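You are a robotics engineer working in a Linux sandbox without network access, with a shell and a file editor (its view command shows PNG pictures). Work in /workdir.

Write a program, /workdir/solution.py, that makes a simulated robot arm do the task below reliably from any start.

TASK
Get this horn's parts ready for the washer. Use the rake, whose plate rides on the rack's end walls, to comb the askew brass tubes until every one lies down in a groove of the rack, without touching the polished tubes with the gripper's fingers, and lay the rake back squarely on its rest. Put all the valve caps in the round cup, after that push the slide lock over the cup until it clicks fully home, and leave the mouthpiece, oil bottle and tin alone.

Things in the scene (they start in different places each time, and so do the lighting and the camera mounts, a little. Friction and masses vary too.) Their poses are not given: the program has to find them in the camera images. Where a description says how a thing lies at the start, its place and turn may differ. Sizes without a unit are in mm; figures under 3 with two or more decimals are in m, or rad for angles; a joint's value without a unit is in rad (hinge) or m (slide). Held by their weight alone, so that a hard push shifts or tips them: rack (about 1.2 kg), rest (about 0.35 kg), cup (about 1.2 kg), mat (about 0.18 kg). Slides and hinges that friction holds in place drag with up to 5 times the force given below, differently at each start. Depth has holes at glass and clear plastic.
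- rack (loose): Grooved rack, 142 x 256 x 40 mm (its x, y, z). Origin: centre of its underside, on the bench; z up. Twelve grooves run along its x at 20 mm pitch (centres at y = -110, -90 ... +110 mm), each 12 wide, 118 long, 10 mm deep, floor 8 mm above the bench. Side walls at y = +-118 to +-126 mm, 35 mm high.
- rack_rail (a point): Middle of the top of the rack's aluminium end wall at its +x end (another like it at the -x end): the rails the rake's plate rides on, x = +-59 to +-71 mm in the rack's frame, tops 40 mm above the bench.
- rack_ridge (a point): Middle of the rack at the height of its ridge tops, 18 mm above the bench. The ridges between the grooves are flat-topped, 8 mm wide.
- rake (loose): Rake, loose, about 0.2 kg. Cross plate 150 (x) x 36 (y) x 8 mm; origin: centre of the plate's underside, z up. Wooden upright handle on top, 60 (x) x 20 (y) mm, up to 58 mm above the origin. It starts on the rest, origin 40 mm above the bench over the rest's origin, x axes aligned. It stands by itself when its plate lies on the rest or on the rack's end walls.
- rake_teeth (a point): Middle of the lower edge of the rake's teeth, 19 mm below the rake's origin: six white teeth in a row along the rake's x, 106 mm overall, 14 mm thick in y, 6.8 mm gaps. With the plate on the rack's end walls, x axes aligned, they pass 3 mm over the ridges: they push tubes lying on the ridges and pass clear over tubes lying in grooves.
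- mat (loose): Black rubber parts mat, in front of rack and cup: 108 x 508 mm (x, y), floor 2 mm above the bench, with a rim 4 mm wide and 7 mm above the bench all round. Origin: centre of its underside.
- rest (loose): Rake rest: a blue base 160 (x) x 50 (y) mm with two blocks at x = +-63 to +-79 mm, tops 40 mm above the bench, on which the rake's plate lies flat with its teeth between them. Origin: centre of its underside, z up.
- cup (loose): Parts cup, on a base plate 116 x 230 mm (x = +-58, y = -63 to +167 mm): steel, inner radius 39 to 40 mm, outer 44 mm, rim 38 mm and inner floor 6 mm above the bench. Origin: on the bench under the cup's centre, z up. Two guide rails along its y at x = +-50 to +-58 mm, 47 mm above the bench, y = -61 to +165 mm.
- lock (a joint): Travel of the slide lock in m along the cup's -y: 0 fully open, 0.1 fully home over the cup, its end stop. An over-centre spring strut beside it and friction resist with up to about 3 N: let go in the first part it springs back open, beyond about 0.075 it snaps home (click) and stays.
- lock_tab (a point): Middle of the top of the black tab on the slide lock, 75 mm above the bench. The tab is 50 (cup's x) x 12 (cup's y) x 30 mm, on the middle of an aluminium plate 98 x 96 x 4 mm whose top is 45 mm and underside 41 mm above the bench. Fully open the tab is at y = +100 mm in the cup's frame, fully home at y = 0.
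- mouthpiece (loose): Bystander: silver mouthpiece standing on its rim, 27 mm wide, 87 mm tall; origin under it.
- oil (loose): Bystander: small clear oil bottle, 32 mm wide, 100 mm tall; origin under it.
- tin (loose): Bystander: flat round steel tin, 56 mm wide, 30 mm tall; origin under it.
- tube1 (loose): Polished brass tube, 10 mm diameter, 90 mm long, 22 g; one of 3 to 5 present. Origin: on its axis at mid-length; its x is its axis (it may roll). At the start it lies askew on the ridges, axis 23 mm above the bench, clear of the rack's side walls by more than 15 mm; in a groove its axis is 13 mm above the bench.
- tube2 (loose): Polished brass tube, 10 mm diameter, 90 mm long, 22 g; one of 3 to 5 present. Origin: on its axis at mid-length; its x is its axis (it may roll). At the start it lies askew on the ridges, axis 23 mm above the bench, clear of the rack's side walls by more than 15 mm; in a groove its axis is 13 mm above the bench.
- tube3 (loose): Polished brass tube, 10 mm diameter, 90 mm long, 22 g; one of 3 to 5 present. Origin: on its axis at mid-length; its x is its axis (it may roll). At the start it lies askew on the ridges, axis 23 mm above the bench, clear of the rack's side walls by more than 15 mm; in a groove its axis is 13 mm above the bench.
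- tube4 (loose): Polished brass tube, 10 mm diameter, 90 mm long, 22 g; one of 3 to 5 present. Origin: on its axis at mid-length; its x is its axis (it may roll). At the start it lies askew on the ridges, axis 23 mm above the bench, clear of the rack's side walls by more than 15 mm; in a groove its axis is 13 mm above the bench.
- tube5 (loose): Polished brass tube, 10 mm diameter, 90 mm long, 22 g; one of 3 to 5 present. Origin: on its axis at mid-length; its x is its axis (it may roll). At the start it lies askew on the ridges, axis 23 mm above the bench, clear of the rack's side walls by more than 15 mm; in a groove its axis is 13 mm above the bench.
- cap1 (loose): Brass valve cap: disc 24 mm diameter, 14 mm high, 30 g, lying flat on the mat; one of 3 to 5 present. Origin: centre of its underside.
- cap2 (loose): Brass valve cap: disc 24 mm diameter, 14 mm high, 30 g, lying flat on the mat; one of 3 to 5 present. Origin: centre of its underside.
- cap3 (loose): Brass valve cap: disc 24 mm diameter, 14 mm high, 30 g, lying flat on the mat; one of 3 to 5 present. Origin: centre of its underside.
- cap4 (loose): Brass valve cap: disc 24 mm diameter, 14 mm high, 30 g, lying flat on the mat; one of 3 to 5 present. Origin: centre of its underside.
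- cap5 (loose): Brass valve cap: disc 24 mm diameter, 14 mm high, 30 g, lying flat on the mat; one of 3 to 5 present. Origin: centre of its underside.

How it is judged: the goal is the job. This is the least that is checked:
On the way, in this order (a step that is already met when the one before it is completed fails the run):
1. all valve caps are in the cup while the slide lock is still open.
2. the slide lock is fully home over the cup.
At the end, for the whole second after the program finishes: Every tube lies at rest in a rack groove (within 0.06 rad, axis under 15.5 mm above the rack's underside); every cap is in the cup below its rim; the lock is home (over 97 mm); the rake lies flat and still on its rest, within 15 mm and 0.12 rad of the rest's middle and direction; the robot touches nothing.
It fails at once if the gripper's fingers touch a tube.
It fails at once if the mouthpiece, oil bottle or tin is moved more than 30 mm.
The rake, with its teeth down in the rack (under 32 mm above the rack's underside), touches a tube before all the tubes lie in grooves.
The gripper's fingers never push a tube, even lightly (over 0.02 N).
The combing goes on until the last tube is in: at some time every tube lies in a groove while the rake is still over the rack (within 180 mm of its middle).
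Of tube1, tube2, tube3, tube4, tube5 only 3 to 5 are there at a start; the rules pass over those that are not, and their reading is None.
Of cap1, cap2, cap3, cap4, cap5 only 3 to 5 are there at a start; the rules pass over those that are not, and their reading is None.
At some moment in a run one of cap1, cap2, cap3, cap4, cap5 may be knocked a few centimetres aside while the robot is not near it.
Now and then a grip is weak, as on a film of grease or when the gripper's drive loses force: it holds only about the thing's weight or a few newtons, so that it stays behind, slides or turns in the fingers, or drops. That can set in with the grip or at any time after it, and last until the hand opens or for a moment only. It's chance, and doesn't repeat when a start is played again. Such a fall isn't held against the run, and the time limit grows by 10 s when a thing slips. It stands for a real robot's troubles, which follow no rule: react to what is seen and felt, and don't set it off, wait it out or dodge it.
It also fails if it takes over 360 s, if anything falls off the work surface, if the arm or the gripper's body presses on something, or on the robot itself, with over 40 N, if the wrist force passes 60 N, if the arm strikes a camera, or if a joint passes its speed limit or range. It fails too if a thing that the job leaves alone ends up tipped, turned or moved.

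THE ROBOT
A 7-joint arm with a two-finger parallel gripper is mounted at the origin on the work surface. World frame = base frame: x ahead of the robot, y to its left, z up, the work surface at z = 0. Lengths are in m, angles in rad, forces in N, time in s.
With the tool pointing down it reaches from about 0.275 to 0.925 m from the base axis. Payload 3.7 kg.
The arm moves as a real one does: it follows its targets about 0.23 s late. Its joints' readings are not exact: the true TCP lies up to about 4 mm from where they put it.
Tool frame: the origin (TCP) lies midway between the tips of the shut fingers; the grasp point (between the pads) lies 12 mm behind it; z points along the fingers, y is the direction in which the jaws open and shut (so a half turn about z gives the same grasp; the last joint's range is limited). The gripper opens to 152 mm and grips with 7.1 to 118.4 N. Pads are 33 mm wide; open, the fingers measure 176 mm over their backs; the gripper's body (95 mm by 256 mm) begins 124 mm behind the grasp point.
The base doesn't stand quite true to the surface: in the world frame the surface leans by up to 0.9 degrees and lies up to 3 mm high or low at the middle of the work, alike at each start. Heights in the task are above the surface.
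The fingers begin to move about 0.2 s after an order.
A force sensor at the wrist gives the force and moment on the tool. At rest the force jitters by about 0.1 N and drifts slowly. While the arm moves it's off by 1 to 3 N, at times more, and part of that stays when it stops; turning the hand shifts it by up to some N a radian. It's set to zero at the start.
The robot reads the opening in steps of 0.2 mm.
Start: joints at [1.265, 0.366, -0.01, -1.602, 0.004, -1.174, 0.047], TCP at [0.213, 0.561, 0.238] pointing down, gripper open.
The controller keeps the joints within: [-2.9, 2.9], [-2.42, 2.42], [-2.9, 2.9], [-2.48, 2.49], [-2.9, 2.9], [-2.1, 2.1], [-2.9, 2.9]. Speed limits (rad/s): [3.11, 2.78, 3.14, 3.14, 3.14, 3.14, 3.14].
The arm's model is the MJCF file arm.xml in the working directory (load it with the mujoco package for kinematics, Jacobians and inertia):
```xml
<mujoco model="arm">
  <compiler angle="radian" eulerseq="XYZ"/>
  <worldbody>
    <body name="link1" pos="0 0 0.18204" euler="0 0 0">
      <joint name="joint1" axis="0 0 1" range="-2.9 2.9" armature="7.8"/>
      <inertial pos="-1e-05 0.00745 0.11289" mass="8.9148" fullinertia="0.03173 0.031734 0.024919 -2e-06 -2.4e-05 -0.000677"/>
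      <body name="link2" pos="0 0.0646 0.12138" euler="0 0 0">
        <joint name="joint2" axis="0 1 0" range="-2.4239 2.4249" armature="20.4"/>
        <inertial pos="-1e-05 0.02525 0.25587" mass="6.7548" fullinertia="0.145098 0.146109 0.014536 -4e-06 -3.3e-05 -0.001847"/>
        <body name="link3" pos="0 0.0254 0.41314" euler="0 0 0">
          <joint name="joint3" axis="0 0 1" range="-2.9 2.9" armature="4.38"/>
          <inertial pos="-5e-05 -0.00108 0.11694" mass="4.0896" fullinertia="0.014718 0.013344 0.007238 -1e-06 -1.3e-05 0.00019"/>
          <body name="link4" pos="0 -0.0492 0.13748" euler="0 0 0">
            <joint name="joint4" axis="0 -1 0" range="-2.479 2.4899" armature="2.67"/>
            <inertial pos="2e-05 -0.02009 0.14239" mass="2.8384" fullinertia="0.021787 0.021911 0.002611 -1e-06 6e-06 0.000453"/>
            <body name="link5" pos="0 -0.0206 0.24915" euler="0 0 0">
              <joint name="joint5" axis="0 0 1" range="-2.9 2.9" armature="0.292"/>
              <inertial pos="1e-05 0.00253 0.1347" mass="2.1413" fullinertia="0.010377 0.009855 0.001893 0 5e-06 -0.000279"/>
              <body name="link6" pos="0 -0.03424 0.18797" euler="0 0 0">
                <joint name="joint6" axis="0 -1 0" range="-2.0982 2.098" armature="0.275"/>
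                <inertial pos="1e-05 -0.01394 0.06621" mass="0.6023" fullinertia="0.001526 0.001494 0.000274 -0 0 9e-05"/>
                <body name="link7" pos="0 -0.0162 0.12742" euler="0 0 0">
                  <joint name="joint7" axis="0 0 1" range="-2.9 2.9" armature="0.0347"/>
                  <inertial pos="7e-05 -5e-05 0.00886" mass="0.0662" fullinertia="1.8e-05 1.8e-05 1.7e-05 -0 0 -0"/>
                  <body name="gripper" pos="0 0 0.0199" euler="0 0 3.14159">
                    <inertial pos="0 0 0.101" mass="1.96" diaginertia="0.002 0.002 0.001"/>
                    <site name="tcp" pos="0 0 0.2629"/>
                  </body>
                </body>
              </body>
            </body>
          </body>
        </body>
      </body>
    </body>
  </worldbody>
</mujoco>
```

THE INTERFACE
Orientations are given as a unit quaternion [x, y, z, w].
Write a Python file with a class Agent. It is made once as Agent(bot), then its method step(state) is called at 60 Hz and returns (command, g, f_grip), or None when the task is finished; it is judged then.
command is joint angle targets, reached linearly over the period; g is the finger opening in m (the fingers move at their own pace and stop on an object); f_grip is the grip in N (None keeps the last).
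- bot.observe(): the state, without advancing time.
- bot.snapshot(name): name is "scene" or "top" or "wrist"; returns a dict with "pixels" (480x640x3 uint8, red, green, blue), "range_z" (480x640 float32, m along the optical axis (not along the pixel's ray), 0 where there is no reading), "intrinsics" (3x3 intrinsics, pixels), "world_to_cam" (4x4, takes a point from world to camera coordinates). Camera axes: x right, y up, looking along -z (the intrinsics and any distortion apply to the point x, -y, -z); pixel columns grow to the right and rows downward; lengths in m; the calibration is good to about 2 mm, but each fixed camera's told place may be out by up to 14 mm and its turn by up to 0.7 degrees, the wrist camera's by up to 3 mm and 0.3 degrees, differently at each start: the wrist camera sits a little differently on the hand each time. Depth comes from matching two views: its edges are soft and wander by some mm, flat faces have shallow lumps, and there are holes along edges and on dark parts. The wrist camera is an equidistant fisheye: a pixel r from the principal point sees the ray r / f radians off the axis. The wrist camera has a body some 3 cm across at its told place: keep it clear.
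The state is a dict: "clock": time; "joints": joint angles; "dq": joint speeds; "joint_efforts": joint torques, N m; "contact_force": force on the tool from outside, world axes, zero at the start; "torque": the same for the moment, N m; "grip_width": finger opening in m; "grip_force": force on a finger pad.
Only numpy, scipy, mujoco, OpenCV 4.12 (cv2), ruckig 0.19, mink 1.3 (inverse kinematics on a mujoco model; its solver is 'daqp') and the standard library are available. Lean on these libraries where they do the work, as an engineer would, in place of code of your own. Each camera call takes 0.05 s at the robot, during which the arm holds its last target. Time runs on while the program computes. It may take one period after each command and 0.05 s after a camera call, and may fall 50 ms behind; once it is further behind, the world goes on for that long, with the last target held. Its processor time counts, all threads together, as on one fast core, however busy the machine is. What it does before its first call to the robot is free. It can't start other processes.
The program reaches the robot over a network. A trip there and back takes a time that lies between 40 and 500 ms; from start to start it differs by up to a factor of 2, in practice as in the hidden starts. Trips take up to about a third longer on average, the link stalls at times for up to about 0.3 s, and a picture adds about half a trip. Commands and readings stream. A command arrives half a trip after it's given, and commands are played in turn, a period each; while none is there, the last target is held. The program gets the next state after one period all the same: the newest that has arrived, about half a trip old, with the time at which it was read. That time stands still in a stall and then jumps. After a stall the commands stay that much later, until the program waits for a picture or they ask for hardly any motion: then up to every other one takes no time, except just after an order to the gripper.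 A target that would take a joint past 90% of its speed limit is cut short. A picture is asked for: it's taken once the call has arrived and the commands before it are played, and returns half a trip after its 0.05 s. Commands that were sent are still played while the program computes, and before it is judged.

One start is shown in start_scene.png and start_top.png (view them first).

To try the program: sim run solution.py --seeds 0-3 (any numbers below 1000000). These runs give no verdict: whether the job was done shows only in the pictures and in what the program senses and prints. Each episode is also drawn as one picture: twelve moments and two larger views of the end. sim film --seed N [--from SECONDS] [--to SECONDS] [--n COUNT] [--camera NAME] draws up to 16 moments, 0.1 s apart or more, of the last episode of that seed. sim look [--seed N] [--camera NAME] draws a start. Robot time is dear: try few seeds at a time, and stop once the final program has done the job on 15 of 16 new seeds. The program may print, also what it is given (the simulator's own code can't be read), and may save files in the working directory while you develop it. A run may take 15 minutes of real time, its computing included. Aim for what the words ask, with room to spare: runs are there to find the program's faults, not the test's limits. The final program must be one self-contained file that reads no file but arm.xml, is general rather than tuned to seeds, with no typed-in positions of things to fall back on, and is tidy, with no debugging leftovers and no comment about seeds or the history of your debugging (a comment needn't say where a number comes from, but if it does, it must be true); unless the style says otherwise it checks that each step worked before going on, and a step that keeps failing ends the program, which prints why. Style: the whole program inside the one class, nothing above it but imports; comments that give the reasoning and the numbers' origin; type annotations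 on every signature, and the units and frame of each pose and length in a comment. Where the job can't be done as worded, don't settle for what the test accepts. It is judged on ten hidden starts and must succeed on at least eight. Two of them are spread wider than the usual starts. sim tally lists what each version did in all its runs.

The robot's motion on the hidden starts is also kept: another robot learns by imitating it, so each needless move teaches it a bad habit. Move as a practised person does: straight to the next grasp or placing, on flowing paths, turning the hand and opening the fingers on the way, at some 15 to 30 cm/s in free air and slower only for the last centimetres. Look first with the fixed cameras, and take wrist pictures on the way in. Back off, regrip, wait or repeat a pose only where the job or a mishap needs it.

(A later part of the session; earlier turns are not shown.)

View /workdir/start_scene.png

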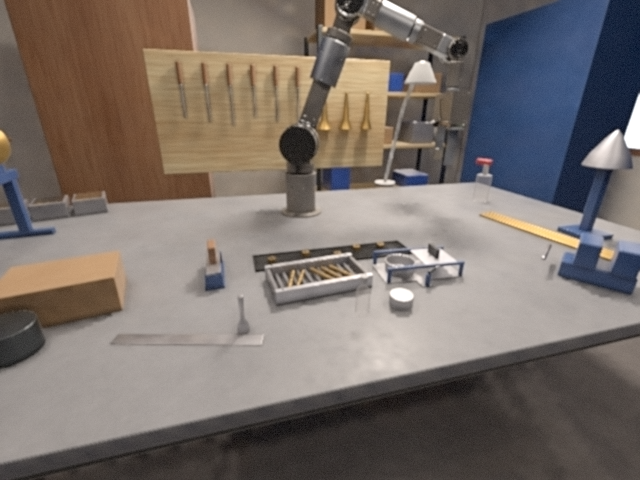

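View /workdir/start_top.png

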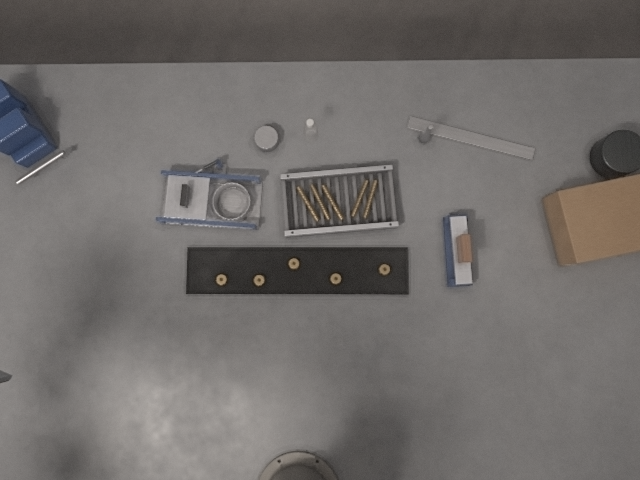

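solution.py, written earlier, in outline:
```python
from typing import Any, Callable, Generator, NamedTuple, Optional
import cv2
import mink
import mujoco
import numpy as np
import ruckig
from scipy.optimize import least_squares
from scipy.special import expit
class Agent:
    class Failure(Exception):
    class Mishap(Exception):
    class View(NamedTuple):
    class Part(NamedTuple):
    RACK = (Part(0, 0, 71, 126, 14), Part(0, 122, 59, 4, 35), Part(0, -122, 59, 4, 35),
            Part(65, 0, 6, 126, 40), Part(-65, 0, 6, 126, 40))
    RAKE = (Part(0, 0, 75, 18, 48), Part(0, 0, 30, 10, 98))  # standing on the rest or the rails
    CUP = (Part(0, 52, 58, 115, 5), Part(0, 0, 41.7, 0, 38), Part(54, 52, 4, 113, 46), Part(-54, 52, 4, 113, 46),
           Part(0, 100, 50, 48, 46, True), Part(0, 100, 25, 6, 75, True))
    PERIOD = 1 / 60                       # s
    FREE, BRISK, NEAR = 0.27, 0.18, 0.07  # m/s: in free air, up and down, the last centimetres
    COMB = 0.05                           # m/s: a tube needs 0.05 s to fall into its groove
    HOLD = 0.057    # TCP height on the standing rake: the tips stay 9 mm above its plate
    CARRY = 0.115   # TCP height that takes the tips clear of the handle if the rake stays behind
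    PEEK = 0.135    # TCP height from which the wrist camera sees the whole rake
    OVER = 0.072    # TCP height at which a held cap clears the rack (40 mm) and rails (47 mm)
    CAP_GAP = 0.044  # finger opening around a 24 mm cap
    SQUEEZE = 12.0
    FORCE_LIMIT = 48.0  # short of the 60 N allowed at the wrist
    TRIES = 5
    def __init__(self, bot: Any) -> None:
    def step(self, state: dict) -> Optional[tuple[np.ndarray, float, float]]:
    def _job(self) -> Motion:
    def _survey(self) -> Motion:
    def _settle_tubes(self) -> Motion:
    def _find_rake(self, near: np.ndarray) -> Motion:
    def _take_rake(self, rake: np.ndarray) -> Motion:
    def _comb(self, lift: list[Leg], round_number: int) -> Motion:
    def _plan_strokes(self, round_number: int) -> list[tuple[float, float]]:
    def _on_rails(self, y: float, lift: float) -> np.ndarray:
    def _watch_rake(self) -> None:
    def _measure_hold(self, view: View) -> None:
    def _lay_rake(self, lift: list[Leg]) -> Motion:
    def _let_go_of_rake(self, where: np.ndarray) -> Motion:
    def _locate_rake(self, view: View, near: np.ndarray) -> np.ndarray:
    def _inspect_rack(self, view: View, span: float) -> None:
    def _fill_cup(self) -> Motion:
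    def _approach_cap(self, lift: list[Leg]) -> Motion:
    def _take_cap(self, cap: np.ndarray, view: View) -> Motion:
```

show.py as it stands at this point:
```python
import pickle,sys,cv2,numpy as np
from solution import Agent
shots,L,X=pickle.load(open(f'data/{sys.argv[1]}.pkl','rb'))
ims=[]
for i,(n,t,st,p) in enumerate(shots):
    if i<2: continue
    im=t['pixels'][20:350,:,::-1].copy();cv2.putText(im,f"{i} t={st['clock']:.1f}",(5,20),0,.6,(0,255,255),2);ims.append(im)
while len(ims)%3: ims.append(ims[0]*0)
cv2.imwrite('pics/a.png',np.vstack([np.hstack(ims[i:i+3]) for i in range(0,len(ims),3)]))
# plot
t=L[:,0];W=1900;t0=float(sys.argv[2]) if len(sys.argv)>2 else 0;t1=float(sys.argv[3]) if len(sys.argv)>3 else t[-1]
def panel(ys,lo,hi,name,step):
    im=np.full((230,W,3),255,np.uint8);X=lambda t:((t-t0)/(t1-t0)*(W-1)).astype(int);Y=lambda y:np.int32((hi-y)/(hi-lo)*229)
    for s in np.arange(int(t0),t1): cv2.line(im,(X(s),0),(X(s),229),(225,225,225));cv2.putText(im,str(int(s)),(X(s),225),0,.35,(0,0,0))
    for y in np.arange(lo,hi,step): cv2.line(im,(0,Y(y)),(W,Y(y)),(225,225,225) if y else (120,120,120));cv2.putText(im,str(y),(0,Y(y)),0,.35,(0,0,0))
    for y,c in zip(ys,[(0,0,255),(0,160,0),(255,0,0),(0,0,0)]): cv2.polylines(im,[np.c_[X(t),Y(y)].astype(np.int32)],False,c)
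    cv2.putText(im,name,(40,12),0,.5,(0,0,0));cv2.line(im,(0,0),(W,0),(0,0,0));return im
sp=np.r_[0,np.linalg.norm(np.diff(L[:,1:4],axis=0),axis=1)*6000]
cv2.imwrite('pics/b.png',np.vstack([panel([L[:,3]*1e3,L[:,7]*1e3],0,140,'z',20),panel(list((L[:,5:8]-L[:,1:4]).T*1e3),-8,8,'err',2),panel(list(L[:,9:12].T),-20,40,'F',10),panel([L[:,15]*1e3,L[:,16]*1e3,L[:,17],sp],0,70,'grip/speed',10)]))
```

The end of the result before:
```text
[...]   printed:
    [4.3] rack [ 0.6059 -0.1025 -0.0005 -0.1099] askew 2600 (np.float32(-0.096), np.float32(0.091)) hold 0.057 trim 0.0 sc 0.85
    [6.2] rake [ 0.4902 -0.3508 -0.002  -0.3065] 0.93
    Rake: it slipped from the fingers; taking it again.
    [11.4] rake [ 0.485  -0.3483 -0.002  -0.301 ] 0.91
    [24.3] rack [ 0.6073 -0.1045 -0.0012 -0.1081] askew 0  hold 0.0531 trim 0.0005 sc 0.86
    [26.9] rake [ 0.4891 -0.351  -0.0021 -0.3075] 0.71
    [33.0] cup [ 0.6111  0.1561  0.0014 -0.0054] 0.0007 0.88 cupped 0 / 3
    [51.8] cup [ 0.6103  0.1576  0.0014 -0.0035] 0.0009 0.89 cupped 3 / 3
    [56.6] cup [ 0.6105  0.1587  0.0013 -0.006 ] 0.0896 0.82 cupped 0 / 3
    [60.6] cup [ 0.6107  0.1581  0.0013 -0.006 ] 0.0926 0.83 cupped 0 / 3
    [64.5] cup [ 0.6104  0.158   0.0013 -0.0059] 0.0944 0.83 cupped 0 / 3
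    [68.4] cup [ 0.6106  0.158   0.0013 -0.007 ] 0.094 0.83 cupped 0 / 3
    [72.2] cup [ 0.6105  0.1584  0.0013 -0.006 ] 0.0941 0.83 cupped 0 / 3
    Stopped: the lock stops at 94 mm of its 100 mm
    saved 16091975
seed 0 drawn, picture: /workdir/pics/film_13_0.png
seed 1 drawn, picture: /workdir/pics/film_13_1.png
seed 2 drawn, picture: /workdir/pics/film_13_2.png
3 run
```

```bash
cd /workdir; python show.py 16072484 0 60
```

View /workdir/pics/a.png

View /workdir/pics/b.png

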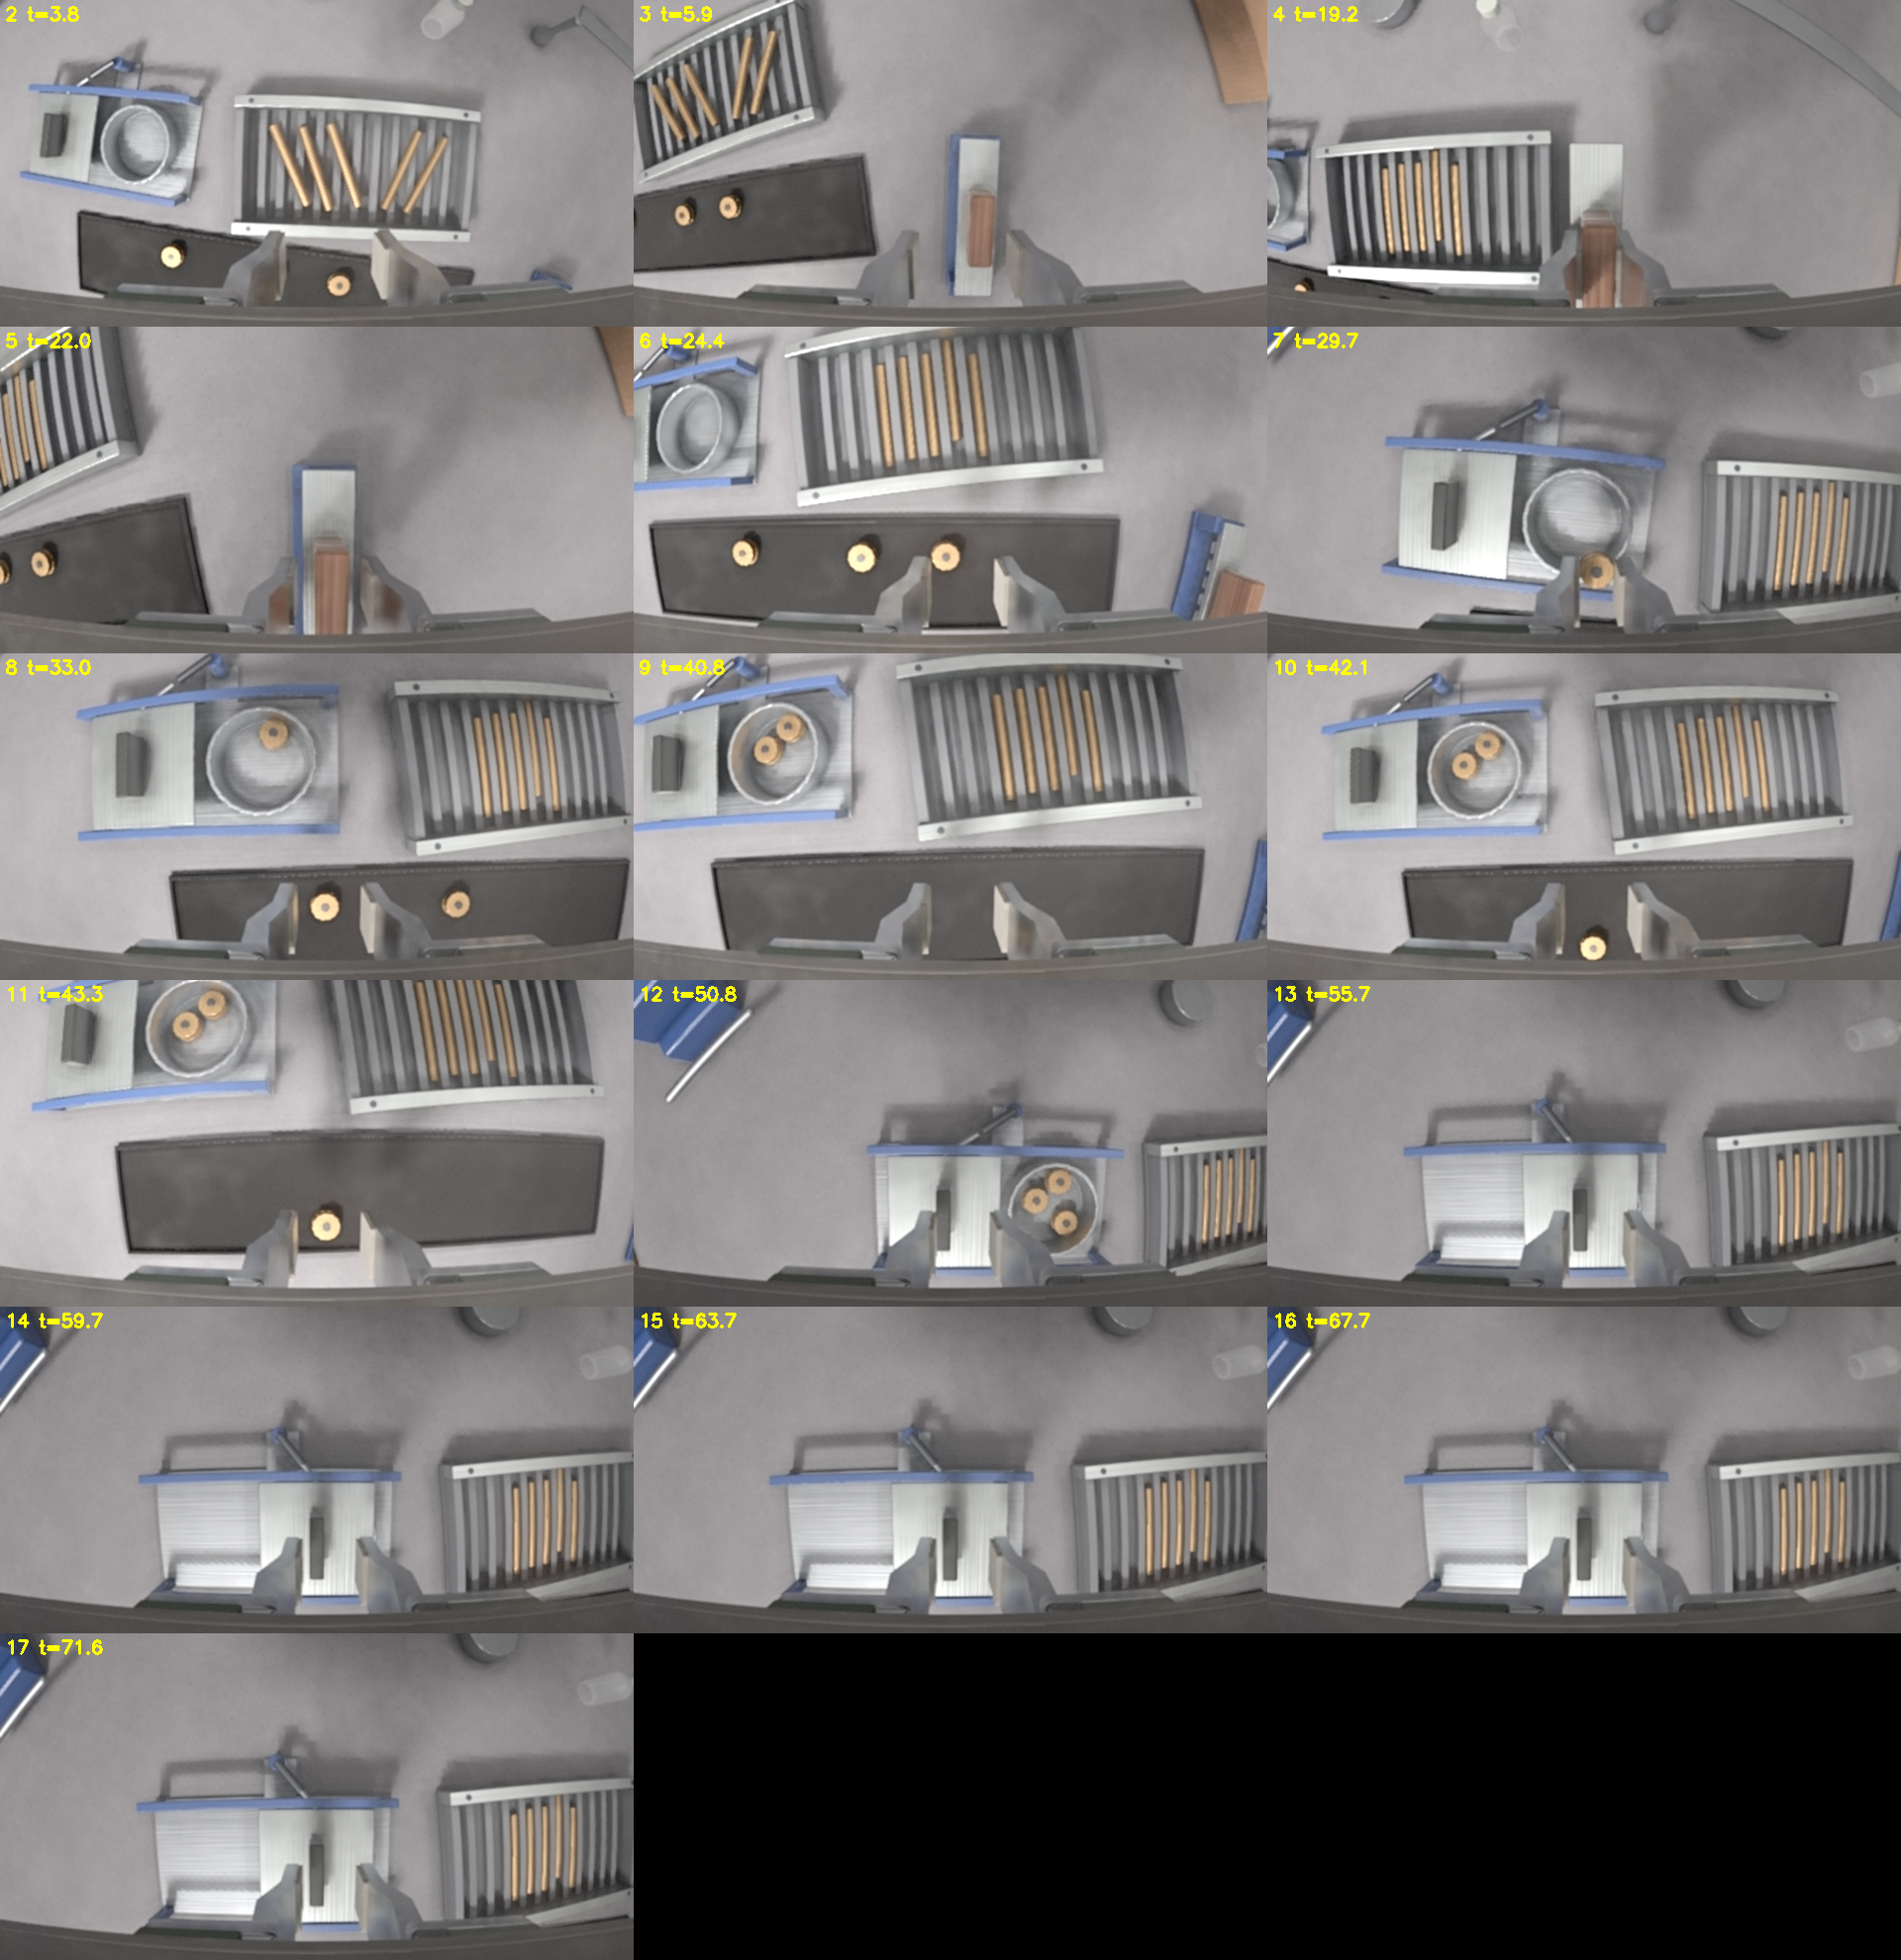

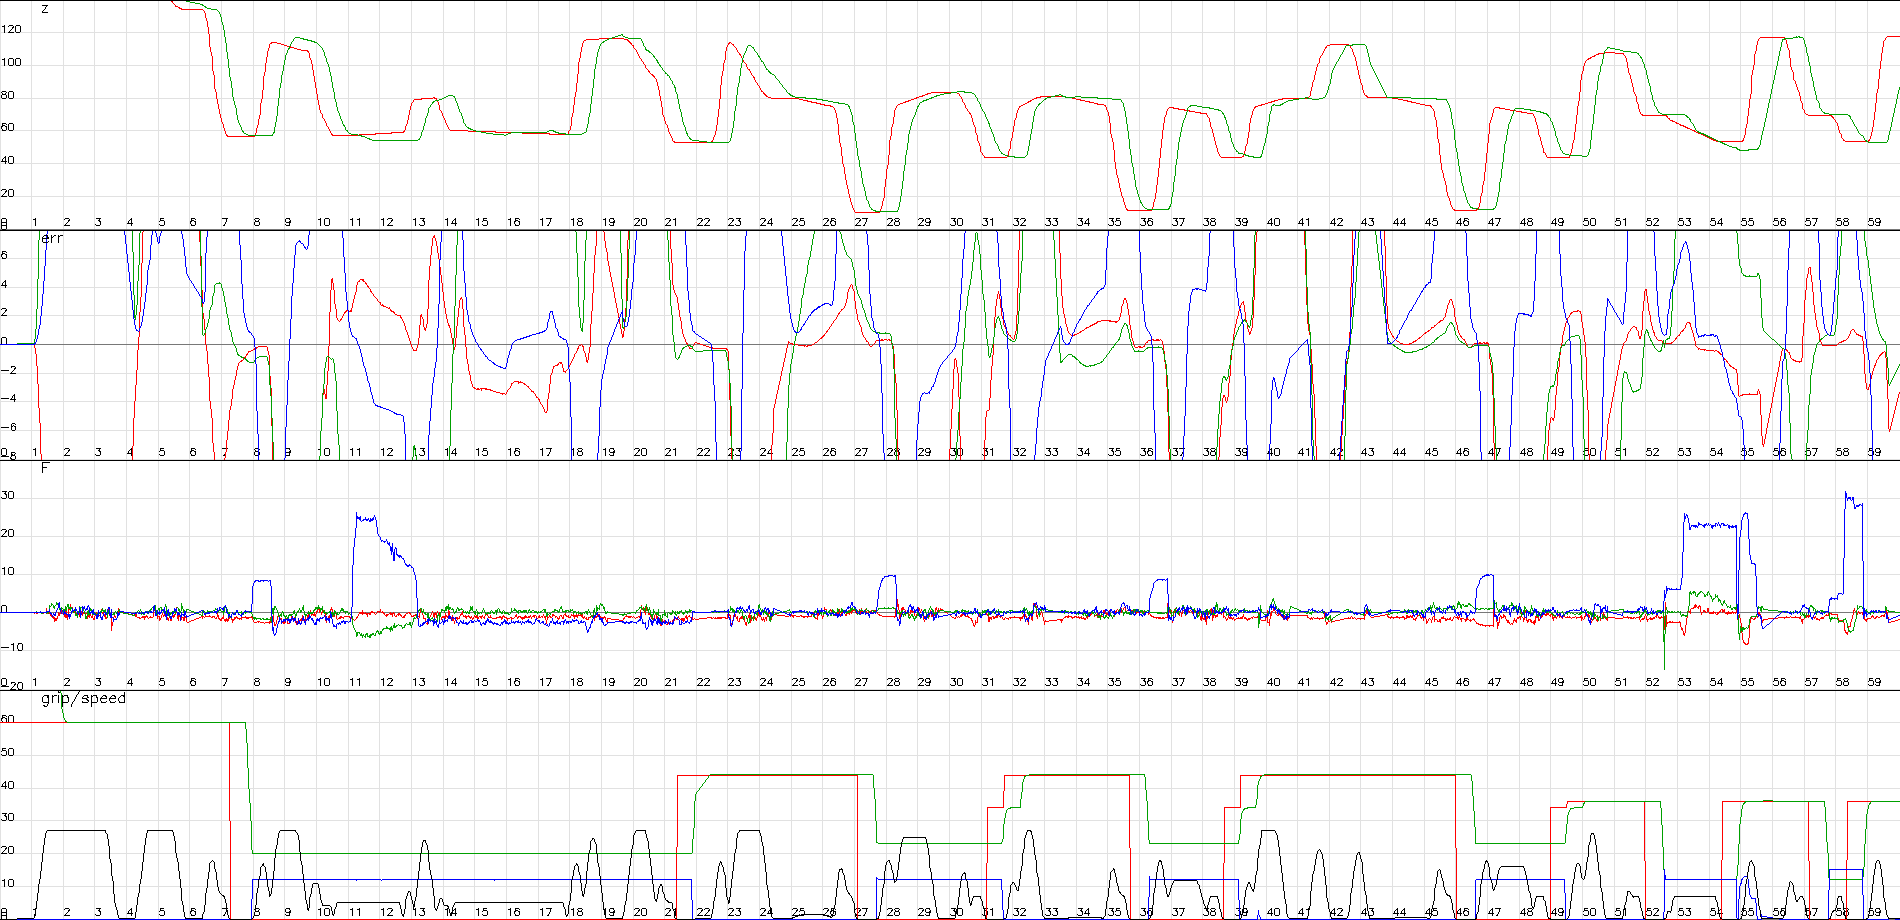

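```bash
cd /workdir; cat > rect.py <<'E'
import pickle,numpy as np,cv2,sys
np.set_printoptions(precision=4,suppress=True,linewidth=200)
from solution import Agent
shots,L,X=pickle.load(open(f'data/{sys.argv[1]}.pkl','rb'))
a=Agent(None);a.eye_shift=X['eye_shift'];rows=[]
for i in map(int,sys.argv[2:]):
    s=shots[i][1];v=a._view(s,'wrist');a.cup=X['cup'];tr=a._locate_cup(v,(0,.1));c=a.cup;print(c,tr,a._within(c,v.eye))
    x,y=np.meshgrid(np.arange(75,-70,-.33)/1e3,np.arange(185,-85,-.33)/1e3,indexing='ij')
    wx=c[0]+np.cos(c[3])*x-np.sin(c[3])*y;wy=c[1]+np.sin(c[3])*x+np.cos(c[3])*y;wz=v.bench[0]*wx+v.bench[1]*wy+v.bench[2]+.046
    P=(np.stack([wx,wy,wz],-1)-v.eye)@s['world_to_cam'][:3,:3].T;K=s['intrinsics']
    r=np.hypot(P[...,0],P[...,1]);th=np.arctan2(r,-P[...,2]);U=np.float32(K[0,2]+K[0,0]*th*P[...,0]/r);V=np.float32(K[1,2]-K[0,0]*th*P[...,1]/r)
    im=cv2.remap(s['pixels'][:,:,::-1].copy(),U,V,cv2.INTER_CUBIC)
    H=np.zeros(480*640,np.float32);H[np.flatnonzero(s['range_z'][:335].ravel()>0)]=v.height
    h=cv2.applyColorMap(np.uint8(np.clip(cv2.remap(H.reshape(480,640),U,V,0)/.08,0,1)*255),cv2.COLORMAP_TURBO)
    for p in a.CUP[1:5]:
        e=abs(a._outside(p,x,y,tr))<.17;im[e]=(0,0,255);h[e]=0
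    rows.append(np.hstack([im,h]))
cv2.imwrite('pics/a.png',np.vstack(rows))
E
python rect.py 16072484 7 12 13 17
cat > id2.py <<'E'
import pickle,numpy as np,cv2,mujoco,sys
shots,L,X=pickle.load(open(f'data/{sys.argv[1]}.pkl','rb'))
m=mujoco.MjModel.from_xml_path('arm.xml');d=mujoco.MjData(m);G=[]
for q in L[:,25:32]: d.qpos[:]=q;mujoco.mj_forward(m,d);G.append(d.qfrc_bias.copy())
T=L[:,32:39]-G
t=L[:,0];W=1900;t0,t1=map(float,sys.argv[2:4])
def panel(ys,lo,hi,name,step):
    im=np.full((260,W,3),255,np.uint8);X=lambda t:((t-t0)/(t1-t0)*(W-1)).astype(int);Y=lambda y:np.int32((hi-y)/(hi-lo)*259)
    for s in np.arange(int(t0),t1): cv2.line(im,(X(s),0),(X(s),259),(225,225,225));cv2.putText(im,str(int(s)),(X(s),255),0,.35,(0,0,0))
    for y in np.arange(lo,hi,step): cv2.line(im,(0,Y(y)),(W,Y(y)),(225,225,225) if y else (120,120,120));cv2.putText(im,str(y),(0,Y(y)),0,.35,(0,0,0))
    for y,c in zip(ys,[(0,0,255),(0,160,0),(255,0,0),(0,0,0)]): cv2.polylines(im,[np.c_[X(t),Y(y)].astype(np.int32)],False,c)
    cv2.putText(im,name,(40,12),0,.5,(0,0,0));cv2.line(im,(0,0),(W,0),(0,0,0));return im
k=(t>t0)&(t<t1);P=[]
dl=min((np.abs((np.interp(t-dl,t,L[:,18])-L[:,25])[k]).mean(),dl) for dl in np.arange(.2,.8,.005))[1];print(dl)
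for j in (0,1,3,5):
    c=np.interp(t-dl,t,L[:,18+j]);P.append(panel([(c-L[:,25+j])*1e3,np.r_[0,np.diff(c)]*6000,T[:,j]/4],-16,16,f'j{j+1} err mrad / vel crad/s / tau/4',4))
cv2.imwrite('pics/b.png',np.vstack(P))
E
python id2.py 16072484 9 19
```

View /workdir/pics/a.png

View /workdir/pics/b.png

```text
[ 0.5636  0.2667  0.0026 -0.036 ] 0.0010213106717652746 (np.float64(0.0400087228025474), np.float64(-0.0008648051983762815))
[ 0.5629  0.269   0.0023 -0.0357] 0.0012079082089697577 (np.float64(0.07176448434969479), np.float64(0.09196626709527018))
[ 0.5638  0.2715  0.0026 -0.0339] 0.09183232665703507 (np.float64(0.07126302727286181), np.float64(0.004820819882604684))
[ 0.5635  0.2711  0.0026 -0.0348] 0.0939938435639747 (np.float64(0.07303312649240916), np.float64(0.005836246952170224))
0.5200000000000002
```

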